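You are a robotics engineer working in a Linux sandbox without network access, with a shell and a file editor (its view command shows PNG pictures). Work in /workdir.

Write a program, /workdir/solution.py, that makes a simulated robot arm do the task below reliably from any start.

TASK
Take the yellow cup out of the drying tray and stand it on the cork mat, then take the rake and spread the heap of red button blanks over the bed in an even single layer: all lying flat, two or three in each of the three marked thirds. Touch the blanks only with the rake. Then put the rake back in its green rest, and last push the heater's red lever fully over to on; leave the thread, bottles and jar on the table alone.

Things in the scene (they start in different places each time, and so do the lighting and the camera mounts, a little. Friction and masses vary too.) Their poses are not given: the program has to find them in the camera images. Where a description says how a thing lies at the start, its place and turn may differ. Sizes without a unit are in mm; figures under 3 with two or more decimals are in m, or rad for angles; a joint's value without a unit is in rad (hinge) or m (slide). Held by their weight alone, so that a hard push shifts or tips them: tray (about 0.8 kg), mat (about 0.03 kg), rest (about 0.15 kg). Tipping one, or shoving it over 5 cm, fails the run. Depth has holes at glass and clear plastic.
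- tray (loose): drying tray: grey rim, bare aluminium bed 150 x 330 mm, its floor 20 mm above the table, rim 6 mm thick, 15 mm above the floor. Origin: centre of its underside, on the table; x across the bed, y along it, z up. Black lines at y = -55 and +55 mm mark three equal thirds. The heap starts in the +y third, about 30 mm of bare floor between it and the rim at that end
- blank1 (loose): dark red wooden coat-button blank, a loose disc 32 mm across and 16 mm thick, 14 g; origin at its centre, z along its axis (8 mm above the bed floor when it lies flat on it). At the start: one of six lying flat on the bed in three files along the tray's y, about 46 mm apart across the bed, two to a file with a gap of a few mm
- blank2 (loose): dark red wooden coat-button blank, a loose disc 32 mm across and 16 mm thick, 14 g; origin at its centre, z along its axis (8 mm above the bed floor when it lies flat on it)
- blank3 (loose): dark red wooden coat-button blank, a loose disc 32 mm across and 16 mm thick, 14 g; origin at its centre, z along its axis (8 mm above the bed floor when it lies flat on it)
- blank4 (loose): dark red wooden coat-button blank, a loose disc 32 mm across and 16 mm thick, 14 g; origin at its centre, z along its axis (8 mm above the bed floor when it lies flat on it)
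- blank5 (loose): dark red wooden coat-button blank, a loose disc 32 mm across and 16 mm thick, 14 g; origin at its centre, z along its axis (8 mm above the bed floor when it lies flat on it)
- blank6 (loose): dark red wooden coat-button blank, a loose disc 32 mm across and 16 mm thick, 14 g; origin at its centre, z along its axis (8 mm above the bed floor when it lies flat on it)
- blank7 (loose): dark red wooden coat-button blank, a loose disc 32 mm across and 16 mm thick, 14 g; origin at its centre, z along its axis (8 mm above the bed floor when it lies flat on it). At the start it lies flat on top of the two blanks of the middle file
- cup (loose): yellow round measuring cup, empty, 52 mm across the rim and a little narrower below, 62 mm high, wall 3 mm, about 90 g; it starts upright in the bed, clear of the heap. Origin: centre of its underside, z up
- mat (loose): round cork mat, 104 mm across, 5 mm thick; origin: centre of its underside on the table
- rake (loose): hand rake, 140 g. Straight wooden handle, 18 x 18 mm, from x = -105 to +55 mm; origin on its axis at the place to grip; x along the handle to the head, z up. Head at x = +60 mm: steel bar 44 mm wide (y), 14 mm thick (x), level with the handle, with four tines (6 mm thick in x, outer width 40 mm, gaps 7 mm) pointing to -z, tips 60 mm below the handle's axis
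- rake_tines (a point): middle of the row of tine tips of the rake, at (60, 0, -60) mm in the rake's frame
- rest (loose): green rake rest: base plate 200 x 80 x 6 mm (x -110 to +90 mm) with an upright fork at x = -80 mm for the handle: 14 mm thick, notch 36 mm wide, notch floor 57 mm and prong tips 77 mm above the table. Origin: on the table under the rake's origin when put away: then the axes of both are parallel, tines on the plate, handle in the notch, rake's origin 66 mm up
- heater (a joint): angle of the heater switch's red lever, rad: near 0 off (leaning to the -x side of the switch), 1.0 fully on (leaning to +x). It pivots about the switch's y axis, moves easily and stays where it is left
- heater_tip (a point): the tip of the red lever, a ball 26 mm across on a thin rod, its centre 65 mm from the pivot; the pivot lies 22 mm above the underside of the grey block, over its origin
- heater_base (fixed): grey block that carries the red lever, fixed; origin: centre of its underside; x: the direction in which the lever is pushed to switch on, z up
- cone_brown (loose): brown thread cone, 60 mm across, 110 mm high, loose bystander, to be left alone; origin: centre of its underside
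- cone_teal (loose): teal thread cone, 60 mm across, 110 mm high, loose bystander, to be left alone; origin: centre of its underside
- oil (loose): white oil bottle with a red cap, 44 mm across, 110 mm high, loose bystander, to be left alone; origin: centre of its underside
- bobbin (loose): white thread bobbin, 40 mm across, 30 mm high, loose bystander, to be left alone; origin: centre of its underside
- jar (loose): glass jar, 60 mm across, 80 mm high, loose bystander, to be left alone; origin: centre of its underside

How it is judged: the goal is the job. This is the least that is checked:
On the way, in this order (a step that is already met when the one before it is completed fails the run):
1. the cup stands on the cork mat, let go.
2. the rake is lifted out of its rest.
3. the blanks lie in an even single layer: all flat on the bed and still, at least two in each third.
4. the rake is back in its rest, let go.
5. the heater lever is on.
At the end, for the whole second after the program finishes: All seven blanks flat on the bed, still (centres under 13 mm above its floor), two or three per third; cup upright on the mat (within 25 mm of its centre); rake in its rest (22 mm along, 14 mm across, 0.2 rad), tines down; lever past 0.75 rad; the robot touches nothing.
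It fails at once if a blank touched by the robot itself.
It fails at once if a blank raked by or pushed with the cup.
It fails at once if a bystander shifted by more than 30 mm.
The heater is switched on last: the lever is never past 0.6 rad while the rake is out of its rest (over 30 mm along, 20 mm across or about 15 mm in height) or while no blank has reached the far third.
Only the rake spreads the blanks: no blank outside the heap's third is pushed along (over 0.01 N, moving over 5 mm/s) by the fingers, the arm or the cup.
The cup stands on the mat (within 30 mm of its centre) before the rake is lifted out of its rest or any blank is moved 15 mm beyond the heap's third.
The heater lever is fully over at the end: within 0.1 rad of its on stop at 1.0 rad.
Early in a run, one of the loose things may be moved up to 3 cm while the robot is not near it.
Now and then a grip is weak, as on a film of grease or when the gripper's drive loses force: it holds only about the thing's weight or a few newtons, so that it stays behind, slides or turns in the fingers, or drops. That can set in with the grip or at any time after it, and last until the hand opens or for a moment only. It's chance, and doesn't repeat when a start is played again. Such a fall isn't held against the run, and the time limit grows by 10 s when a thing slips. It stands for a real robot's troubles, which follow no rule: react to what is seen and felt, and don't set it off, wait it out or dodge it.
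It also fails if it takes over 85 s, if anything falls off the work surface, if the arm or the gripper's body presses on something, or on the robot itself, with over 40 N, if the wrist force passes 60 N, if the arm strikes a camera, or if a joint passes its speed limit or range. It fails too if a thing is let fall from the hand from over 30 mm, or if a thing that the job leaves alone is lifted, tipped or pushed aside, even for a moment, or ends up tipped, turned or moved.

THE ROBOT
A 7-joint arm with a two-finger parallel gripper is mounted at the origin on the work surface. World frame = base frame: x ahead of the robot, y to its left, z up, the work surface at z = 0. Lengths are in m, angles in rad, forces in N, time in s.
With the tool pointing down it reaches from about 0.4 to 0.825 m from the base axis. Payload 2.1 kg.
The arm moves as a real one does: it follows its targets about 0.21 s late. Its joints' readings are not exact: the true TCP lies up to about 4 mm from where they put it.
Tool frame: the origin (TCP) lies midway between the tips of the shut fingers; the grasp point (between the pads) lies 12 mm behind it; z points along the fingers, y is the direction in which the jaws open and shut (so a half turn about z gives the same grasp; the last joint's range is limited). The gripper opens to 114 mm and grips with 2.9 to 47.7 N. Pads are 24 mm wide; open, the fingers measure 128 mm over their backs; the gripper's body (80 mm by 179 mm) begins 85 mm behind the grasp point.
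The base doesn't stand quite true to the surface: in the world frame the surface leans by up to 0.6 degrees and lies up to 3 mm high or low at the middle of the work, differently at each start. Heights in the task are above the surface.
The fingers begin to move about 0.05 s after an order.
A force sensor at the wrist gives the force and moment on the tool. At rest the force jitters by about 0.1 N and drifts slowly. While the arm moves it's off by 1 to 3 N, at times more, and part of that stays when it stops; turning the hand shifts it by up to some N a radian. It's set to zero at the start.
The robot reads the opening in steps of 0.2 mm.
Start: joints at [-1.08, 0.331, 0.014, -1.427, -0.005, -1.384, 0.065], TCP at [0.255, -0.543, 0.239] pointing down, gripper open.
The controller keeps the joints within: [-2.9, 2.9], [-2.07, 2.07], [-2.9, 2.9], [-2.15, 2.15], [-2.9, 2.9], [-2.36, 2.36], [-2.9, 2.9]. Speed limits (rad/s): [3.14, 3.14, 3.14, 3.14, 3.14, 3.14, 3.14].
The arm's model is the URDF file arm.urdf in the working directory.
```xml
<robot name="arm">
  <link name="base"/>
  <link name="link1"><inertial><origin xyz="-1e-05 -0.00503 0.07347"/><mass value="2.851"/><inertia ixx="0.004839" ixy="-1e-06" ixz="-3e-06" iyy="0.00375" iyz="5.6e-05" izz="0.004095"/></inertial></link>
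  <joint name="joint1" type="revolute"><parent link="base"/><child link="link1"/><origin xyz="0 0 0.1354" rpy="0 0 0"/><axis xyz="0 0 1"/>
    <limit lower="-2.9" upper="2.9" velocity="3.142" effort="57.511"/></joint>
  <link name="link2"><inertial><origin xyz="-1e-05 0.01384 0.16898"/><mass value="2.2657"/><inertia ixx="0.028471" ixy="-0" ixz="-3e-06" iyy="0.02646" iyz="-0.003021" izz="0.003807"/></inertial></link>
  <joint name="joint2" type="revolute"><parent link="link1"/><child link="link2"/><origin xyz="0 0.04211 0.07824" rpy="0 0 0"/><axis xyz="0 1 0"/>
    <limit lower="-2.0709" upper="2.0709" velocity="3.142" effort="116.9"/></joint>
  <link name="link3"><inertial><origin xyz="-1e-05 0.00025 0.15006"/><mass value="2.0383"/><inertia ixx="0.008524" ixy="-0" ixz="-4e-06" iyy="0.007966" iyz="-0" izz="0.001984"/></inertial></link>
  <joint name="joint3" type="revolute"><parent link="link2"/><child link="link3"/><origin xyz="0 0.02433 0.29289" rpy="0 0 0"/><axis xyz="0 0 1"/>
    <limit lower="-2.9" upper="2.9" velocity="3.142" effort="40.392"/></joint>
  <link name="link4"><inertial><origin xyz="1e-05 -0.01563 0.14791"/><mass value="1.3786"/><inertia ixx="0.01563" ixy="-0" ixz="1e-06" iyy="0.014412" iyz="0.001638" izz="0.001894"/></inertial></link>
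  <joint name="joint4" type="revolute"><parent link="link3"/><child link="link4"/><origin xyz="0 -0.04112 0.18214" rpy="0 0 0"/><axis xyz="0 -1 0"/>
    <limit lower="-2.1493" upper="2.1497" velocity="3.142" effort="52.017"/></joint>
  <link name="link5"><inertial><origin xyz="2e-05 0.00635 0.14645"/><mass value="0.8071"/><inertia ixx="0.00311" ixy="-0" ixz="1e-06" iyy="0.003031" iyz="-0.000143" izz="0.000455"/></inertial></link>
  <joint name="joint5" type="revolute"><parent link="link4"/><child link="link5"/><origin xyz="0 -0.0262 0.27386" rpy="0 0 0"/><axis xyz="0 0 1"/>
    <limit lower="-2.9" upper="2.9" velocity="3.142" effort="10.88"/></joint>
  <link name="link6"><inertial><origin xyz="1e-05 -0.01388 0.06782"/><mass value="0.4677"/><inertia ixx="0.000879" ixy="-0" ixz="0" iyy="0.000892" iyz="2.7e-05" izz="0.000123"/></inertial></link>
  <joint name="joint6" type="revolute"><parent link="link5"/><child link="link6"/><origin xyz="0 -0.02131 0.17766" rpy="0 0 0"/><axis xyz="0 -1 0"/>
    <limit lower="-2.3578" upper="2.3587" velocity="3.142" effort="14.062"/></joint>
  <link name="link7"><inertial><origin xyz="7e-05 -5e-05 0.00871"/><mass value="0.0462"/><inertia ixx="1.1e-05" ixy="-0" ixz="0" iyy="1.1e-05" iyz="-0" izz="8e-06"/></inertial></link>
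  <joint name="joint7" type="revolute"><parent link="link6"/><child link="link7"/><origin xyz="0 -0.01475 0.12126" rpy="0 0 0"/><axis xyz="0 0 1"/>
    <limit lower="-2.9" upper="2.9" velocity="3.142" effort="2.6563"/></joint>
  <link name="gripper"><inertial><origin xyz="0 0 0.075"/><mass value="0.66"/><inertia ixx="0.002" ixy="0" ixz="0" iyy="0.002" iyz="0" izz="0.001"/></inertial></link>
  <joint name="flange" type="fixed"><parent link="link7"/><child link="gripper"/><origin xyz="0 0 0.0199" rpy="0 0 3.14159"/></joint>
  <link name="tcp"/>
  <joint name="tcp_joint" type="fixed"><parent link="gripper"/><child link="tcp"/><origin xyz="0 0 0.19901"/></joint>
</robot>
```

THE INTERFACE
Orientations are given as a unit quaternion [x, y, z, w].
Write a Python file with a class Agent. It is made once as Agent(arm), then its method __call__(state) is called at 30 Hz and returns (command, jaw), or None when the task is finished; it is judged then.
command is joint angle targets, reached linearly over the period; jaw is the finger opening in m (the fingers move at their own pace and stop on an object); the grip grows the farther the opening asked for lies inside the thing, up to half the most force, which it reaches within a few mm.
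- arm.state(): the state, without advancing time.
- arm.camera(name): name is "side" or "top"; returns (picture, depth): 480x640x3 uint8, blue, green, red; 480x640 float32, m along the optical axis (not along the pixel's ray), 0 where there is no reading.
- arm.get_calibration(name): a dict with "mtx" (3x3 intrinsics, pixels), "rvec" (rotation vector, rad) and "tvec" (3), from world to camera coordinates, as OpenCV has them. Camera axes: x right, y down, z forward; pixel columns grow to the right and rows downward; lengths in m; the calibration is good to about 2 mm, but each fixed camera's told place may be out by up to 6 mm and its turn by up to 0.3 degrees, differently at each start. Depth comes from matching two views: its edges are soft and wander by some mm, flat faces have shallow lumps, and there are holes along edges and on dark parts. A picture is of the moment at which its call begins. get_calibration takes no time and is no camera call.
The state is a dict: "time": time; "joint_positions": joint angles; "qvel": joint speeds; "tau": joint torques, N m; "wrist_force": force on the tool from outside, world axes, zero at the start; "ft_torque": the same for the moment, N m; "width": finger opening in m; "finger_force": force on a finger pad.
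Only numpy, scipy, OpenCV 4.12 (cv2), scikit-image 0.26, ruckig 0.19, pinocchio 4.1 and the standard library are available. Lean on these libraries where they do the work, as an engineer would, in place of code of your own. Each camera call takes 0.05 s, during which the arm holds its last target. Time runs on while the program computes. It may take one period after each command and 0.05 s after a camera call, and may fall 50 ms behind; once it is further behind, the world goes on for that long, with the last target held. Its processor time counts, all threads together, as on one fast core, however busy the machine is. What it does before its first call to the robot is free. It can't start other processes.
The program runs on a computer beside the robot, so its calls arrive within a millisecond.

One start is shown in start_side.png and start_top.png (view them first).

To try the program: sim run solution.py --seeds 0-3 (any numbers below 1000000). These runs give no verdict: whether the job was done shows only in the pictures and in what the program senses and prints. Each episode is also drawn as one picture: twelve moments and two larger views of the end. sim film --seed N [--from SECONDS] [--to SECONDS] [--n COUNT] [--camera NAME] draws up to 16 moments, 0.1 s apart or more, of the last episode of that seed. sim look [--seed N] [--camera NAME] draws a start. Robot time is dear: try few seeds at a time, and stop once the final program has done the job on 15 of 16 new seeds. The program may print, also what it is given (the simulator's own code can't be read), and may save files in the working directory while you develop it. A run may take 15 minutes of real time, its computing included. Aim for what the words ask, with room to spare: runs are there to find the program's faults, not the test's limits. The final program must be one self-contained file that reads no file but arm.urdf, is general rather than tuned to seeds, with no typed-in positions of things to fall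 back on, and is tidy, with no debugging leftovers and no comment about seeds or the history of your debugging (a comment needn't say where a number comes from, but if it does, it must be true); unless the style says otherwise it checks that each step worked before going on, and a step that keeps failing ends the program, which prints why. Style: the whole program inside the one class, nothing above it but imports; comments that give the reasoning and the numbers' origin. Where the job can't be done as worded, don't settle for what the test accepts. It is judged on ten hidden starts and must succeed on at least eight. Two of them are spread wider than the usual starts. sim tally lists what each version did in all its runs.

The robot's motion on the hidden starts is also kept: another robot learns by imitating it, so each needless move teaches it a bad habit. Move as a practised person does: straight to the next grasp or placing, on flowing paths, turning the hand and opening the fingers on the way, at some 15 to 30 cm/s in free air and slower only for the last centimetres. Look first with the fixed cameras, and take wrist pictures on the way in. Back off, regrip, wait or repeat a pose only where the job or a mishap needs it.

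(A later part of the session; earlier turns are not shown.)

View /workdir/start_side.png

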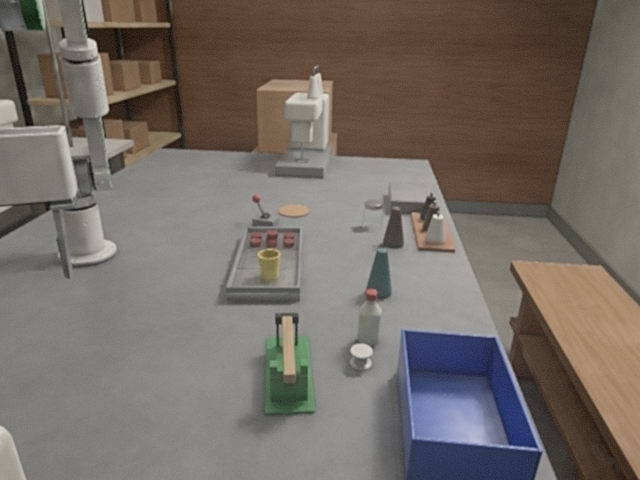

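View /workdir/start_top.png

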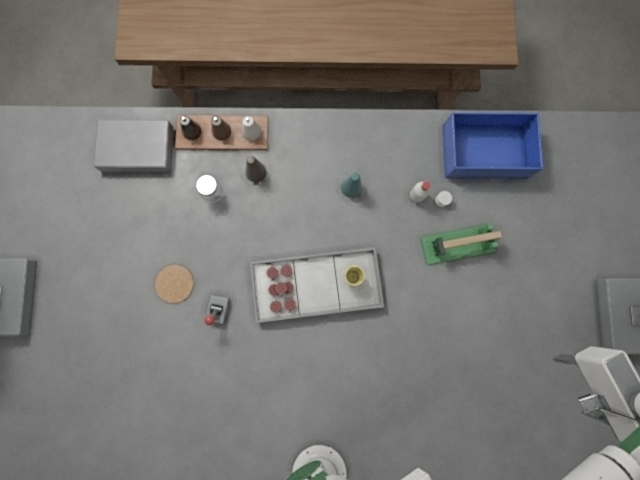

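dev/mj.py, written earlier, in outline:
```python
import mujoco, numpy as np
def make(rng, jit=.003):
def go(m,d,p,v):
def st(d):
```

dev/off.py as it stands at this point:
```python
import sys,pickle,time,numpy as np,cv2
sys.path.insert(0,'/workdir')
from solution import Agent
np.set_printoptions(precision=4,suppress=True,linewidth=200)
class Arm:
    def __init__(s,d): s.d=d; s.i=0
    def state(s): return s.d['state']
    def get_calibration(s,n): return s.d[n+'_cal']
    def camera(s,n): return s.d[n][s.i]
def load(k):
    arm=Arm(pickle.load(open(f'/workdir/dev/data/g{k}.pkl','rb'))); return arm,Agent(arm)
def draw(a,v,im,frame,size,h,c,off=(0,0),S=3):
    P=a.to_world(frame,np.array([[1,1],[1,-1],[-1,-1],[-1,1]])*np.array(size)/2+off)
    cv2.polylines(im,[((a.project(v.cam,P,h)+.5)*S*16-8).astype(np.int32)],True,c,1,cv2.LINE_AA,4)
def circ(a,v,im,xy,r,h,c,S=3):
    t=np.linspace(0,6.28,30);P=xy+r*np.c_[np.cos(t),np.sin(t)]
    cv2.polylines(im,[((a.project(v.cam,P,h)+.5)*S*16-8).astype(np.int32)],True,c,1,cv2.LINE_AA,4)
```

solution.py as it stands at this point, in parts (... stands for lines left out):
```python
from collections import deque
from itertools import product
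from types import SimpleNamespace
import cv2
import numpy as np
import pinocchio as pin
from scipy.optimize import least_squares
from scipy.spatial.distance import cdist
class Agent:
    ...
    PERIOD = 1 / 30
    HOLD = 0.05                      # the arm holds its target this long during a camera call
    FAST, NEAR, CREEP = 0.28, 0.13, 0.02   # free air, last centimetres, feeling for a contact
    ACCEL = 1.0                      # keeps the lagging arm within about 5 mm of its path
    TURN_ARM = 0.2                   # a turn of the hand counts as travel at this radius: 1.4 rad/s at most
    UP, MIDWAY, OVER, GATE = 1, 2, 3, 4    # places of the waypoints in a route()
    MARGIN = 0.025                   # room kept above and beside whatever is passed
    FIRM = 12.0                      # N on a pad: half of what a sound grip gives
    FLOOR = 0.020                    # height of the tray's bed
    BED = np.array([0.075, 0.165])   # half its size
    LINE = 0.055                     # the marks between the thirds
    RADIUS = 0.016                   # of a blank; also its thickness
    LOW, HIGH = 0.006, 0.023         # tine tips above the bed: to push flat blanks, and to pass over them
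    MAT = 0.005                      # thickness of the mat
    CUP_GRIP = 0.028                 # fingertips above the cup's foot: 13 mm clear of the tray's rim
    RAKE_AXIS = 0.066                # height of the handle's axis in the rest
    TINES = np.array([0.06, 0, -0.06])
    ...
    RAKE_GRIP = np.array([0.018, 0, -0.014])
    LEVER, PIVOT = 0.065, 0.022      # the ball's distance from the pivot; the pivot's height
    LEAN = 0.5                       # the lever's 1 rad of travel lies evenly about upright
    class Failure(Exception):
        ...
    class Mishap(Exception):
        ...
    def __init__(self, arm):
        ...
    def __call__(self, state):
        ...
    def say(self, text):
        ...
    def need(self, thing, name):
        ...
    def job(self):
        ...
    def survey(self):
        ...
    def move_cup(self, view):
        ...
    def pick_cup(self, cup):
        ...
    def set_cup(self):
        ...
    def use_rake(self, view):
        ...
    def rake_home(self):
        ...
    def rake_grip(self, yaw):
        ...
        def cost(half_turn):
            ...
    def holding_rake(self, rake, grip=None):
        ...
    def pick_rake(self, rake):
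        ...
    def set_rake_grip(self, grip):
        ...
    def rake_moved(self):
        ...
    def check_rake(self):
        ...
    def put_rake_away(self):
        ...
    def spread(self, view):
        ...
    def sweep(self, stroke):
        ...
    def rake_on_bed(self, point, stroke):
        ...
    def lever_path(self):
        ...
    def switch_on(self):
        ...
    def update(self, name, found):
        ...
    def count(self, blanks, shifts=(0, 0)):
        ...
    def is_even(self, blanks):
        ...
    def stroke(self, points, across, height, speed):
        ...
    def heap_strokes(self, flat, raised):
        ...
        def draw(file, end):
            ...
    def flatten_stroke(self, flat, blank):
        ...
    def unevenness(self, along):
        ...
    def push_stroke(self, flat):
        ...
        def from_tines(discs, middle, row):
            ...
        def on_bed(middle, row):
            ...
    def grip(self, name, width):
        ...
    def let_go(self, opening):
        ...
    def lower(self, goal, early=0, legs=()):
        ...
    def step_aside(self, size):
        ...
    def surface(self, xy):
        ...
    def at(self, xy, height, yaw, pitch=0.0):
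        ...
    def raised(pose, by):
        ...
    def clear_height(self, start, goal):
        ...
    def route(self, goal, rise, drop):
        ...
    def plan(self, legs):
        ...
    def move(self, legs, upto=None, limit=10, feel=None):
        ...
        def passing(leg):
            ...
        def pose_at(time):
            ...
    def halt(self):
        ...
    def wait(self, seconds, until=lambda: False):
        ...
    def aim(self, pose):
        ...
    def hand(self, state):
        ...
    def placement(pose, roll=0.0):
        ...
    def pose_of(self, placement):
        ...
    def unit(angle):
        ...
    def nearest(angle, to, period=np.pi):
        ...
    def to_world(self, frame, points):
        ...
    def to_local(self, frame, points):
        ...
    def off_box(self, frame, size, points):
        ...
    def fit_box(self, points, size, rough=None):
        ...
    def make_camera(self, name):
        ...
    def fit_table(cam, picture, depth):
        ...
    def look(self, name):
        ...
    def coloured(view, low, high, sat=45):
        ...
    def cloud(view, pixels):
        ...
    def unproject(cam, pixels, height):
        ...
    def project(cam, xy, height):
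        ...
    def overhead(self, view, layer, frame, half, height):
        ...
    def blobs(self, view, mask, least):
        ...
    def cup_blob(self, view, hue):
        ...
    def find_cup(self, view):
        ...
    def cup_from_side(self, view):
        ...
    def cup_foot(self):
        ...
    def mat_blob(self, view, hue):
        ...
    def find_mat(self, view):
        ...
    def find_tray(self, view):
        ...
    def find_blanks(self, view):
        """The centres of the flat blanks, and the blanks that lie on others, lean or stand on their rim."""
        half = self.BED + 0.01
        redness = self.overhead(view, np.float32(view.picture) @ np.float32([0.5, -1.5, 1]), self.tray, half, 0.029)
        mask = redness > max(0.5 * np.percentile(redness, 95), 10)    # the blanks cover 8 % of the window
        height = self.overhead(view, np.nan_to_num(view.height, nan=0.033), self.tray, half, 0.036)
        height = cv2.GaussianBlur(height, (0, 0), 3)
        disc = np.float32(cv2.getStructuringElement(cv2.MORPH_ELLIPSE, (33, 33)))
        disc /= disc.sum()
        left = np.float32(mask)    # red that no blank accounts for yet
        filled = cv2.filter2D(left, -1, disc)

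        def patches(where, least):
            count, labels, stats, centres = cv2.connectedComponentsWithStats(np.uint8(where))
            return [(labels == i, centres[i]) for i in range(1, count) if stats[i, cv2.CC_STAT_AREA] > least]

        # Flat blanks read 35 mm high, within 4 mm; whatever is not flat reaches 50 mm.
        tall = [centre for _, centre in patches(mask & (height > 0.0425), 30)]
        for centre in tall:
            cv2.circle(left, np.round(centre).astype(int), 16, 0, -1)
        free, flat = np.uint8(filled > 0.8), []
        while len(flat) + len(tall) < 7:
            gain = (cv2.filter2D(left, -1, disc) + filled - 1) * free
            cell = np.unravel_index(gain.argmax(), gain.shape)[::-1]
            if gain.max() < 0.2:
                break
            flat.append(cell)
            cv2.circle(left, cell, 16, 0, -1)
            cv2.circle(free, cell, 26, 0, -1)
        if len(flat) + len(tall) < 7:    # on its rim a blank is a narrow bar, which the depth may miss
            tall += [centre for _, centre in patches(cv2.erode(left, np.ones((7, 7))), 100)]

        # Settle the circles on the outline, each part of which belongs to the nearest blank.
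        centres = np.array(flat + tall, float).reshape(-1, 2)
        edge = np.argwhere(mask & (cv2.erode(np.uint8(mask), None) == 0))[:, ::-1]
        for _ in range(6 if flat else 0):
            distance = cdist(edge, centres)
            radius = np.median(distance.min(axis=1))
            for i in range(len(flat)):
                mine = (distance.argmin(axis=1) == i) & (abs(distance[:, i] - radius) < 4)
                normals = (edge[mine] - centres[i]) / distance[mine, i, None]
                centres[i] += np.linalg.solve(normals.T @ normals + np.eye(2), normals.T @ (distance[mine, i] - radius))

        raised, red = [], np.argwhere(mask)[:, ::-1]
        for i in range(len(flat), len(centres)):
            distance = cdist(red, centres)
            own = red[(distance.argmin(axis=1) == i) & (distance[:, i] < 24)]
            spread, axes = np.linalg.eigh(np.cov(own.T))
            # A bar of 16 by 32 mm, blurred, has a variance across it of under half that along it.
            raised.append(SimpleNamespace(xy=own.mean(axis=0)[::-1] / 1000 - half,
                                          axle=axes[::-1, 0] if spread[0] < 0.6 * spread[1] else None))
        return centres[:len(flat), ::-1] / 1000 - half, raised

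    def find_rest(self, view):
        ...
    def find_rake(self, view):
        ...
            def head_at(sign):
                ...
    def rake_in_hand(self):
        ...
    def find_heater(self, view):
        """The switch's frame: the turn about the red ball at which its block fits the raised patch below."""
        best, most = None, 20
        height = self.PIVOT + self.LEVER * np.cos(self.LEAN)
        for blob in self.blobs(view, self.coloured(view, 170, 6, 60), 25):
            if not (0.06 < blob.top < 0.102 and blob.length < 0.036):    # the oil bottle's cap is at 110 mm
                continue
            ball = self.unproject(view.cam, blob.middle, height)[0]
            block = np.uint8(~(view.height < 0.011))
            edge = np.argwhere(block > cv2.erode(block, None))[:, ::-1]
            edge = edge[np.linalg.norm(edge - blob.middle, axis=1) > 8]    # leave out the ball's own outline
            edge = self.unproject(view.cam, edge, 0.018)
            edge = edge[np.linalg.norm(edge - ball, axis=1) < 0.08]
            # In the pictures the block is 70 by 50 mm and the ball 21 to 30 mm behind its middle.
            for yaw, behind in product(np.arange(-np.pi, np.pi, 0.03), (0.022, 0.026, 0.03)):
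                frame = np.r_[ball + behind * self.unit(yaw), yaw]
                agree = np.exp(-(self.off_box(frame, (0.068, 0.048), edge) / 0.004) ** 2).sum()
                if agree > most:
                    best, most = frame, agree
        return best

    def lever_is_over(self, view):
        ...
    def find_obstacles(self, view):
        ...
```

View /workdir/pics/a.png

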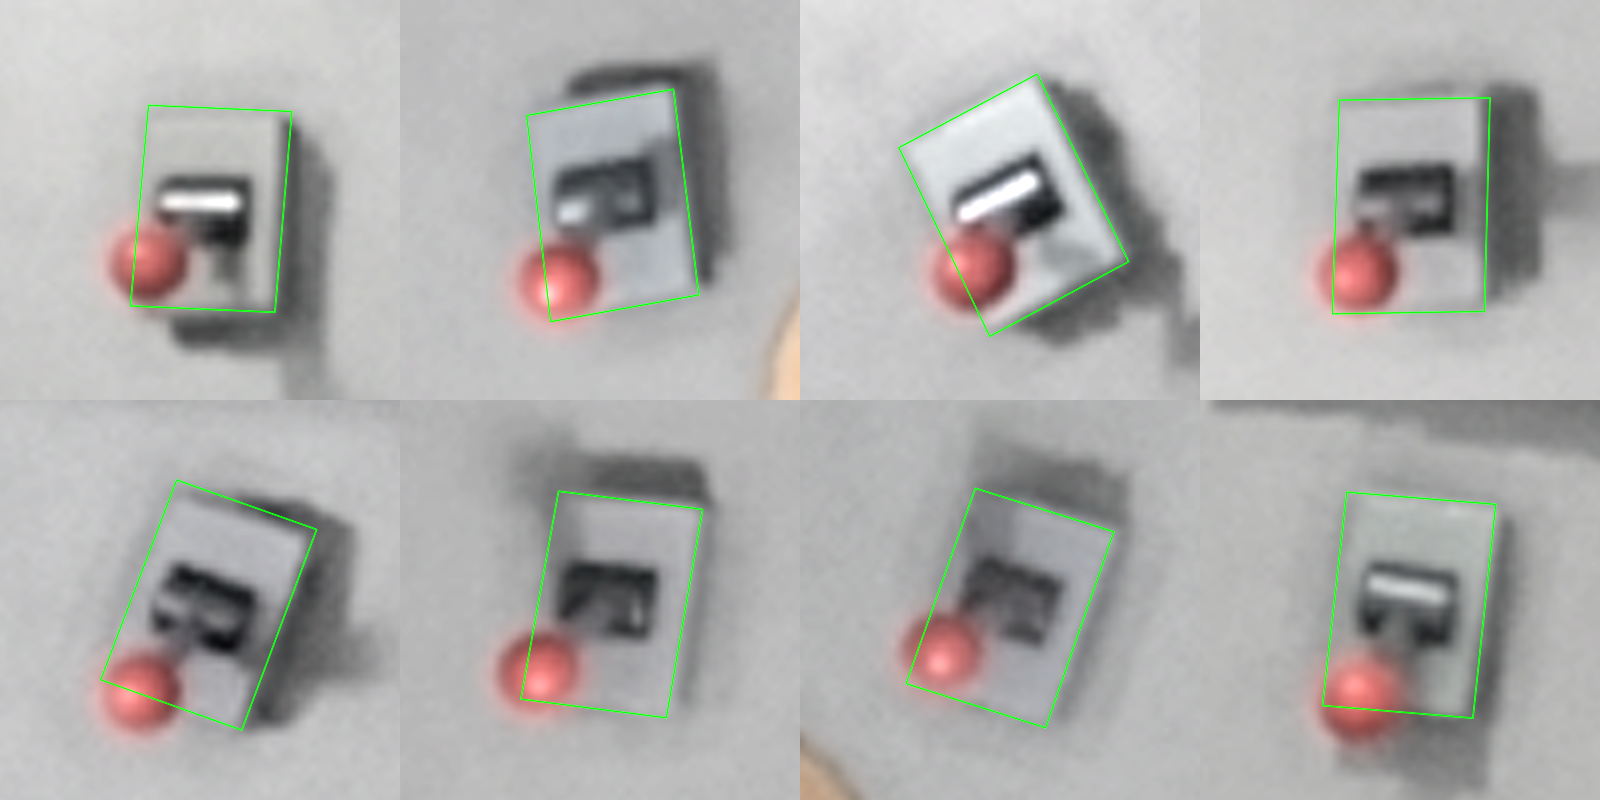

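```bash
cd /workdir; python3 - <<'E'
s=open('/workdir/solution.py').read()
old=s[s.index("            spread, axes = np.linalg.eigh"):s.index("        return centres[:len(flat), ::-1]")]
s=s.replace(old,'''            middle = own.mean(axis=0)
            # On its rim a blank is too narrow to fill a circle, and narrowest along its axle.
            on_rim = filled[tuple(np.round(middle).astype(int)[::-1])] < 0.8
            axle = np.linalg.eigh(np.cov(own.T))[1][::-1, 0] if on_rim else None
            raised.append(SimpleNamespace(xy=middle[::-1] / 1000 - half, axle=axle))
''')
s=s.replace("(0.022, 0.026, 0.03))","(0.019, 0.023, 0.027, 0.031))").replace("21 to 30 mm behind","20 to 30 mm behind")
open('/workdir/solution.py','w').write(s)
E
cat > dev/bench.py <<'E'
"""Stroke planners of solution.py played in the home-made bench model."""
import os; os.environ['OMP_NUM_THREADS']='1'; os.environ['OPENBLAS_NUM_THREADS']='1'
from mj import *
from off import *
from multiprocessing import Pool
from types import SimpleNamespace as NS
import pinocchio as pin
arm,a=load(0); a.state=arm.state()
a.tray=np.array([.6,0,0.]); a.table=np.zeros(3); a.obstacles=np.array([[2,2,.1]]); a.rest=np.array([.5,-.4,np.pi/2]); a.jaw=.004
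def observe(d,rng):
    q=d.qpos[:49].reshape(7,7); flat=[];raised=[]
    for r in q:
        M=np.zeros(9);mujoco.mju_quat2Mat(M,r[3:]);ax=M.reshape(3,3)[:,2]
        if r[2]<.0125: flat.append(r[:2]+rng.normal(0,.0006,2))
        else: raised.append(NS(xy=r[:2]+rng.normal(0,.002,2),axle=ax[:2]/np.linalg.norm(ax[:2]) if abs(ax[2])<.4 else None))
    return np.array(flat).reshape(-1,2),raised
def play(m,d,legs,err):
    t,P=a.plan(legs); T=np.arange(0,t[-1]+.1,.002); P=np.array([np.interp(T,t,p) for p in P.T]).T
    for p in P:
        yaw=p[3]+np.pi; c=np.r_[p[:2]+(.06-a.RAKE_GRIP[0])*a.unit(yaw)-[.6,0],p[2]-.046-.02]+err
        d.ctrl[:]+=(np.r_[c,a.nearest(yaw-np.pi/2,d.ctrl[3])]-d.ctrl)*.002/.04; mujoco.mj_step(m,d)
    a.pose=P[-1]
def run(arg):
    seed,mess=arg; rng=np.random.default_rng(seed); m,d,mu=make(rng); err=rng.normal(0,[.0015,.002,.0012])
    if mess:
        P=[]
        while len(P)<7:
            p=rng.uniform([-.058,-.13],[.058,.135])
            if all(np.linalg.norm(p-x)>.033 for x in P): P.append(p)
        q=d.qpos[:49].reshape(7,7); q[:,:2]=P; q[:,2]=.008
        if mess==2: an=rng.uniform(0,6.28); q[0,2]=.016; q[0,3:]=[.7071,.7071*np.cos(an),.7071*np.sin(an),0]
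        wait(m,d,.3)
    a.pose=np.array([.6,-.1,.15,-np.pi/2,0]); a.held=NS(); a.set_rake_grip(a.rake_grip(np.pi/2)); a.velocity=np.zeros(5); log=[]; tmax=0
    for n in range(9):
        flat,raised=observe(d,rng)
        if not raised and a.is_even(flat): return n,log,tmax,np.abs(np.abs(flat[:,1])-.055).min()
        try:
            t=time.process_time()
            S=a.heap_strokes(flat,raised) or [a.flatten_stroke(flat,raised[0]) if raised else a.push_stroke(flat)]
            tmax=max(tmax,time.process_time()-t)
        except a.Failure as e: return 99,log+[(flat*1000).round().tolist()],tmax,0
        log.append((a.count(flat),len(raised)))
        for s in S:
            poses=[a.holding_rake(a.rake_on_bed(p,s)) for p in s.points]
            top=poses[0].copy();top[2]=.125
            play(m,d,[(top,.28,0)],err)
            play(m,d,[(poses[0],.13,.004)]+[(p,s.speed,.01) for p in poses[1:]],err)
            b=(poses[-2]-poses[-1]);b=poses[-1]+b/np.linalg.norm(b[:2])*.004; top=b.copy();top[2]=.125
            play(m,d,[(a.raised(b,.015),.28,.005),(top,.28,0)],err)
        wait(m,d,1)
    return 98,log,tmax,0
if __name__=='__main__':
  with Pool(3) as P:
    for mess,N in ((0,200),(1,100),(2,100)):
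        R=P.map(run,[(s,mess) for s in range(N)])
        print(mess,dict(zip(*[x.tolist() for x in np.unique([r[0] for r in R],return_counts=True)])),'tmax',max(r[2] for r in R),'line margin',np.percentile([r[3] for r in R],[5,25,50]))
        for s,r in enumerate(R):
            if r[0]>(1 if mess==0 else 4): print('  ',s,r[0],r[1])
E
(cd dev; python3 bench.py > bench.out 2>&1 &) ; cat solution.py dev/logtail.py > dev/logged.py; sim run dev/logged.py --seeds 2-3; sleep 60; cat dev/bench.out
```

```text
seed 2: ran (30.43 s)
  peaks (forces smoothed over 0.04 s; joint_speed as a share of its limit): {'wrist_N': 9.89, 'joint_speed': 0.26}
  printed:
    log 04b7
    21.2 s: blanks per third: [2, 3, 2]
    29.1 s: done
seed 3: ran (41.58 s, 0.06 s of it while the program computed)
  peaks (forces smoothed over 0.04 s; joint_speed as a share of its limit): {'wrist_N': 10.33, 'joint_speed': 0.25}
  printed:
    log 7914
    17.9 s: the rake has moved in the fingers
    26.6 s: touching up: [0, 3, 4] flat per third, 0 not flat
    33.1 s: blanks per third: [2, 3, 2]
    40.2 s: done
seed 2 drawn, picture: /workdir/pics/film_13_2.png
seed 3 drawn, picture: /workdir/pics/film_13_3.png
2 run
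Error:   File arm.urdf does not exist
         at line 58 in /project/urdfdom/urdf_parser/src/model.cpp
Traceback (most recent call last):
  File "/workdir/dev/bench.py", line 8, in <module>
    arm,a=load(0); a.state=arm.state()
          ~~~~^^^
  File "/workdir/dev/off.py", line 11, in load
    arm=Arm(pickle.load(open(f'/workdir/dev/data/g{k}.pkl','rb'))); return arm,Agent(arm)
                                                                               ~~~~~^^^^^
  File "/workdir/solution.py", line 55, in __init__
    self.model = pin.buildModelFromUrdf("arm.urdf")
                 ~~~~~~~~~~~~~~~~~~~~~~^^^^^^^^^^^^
ValueError: The file arm.urdf does not contain a valid URDF model.
```

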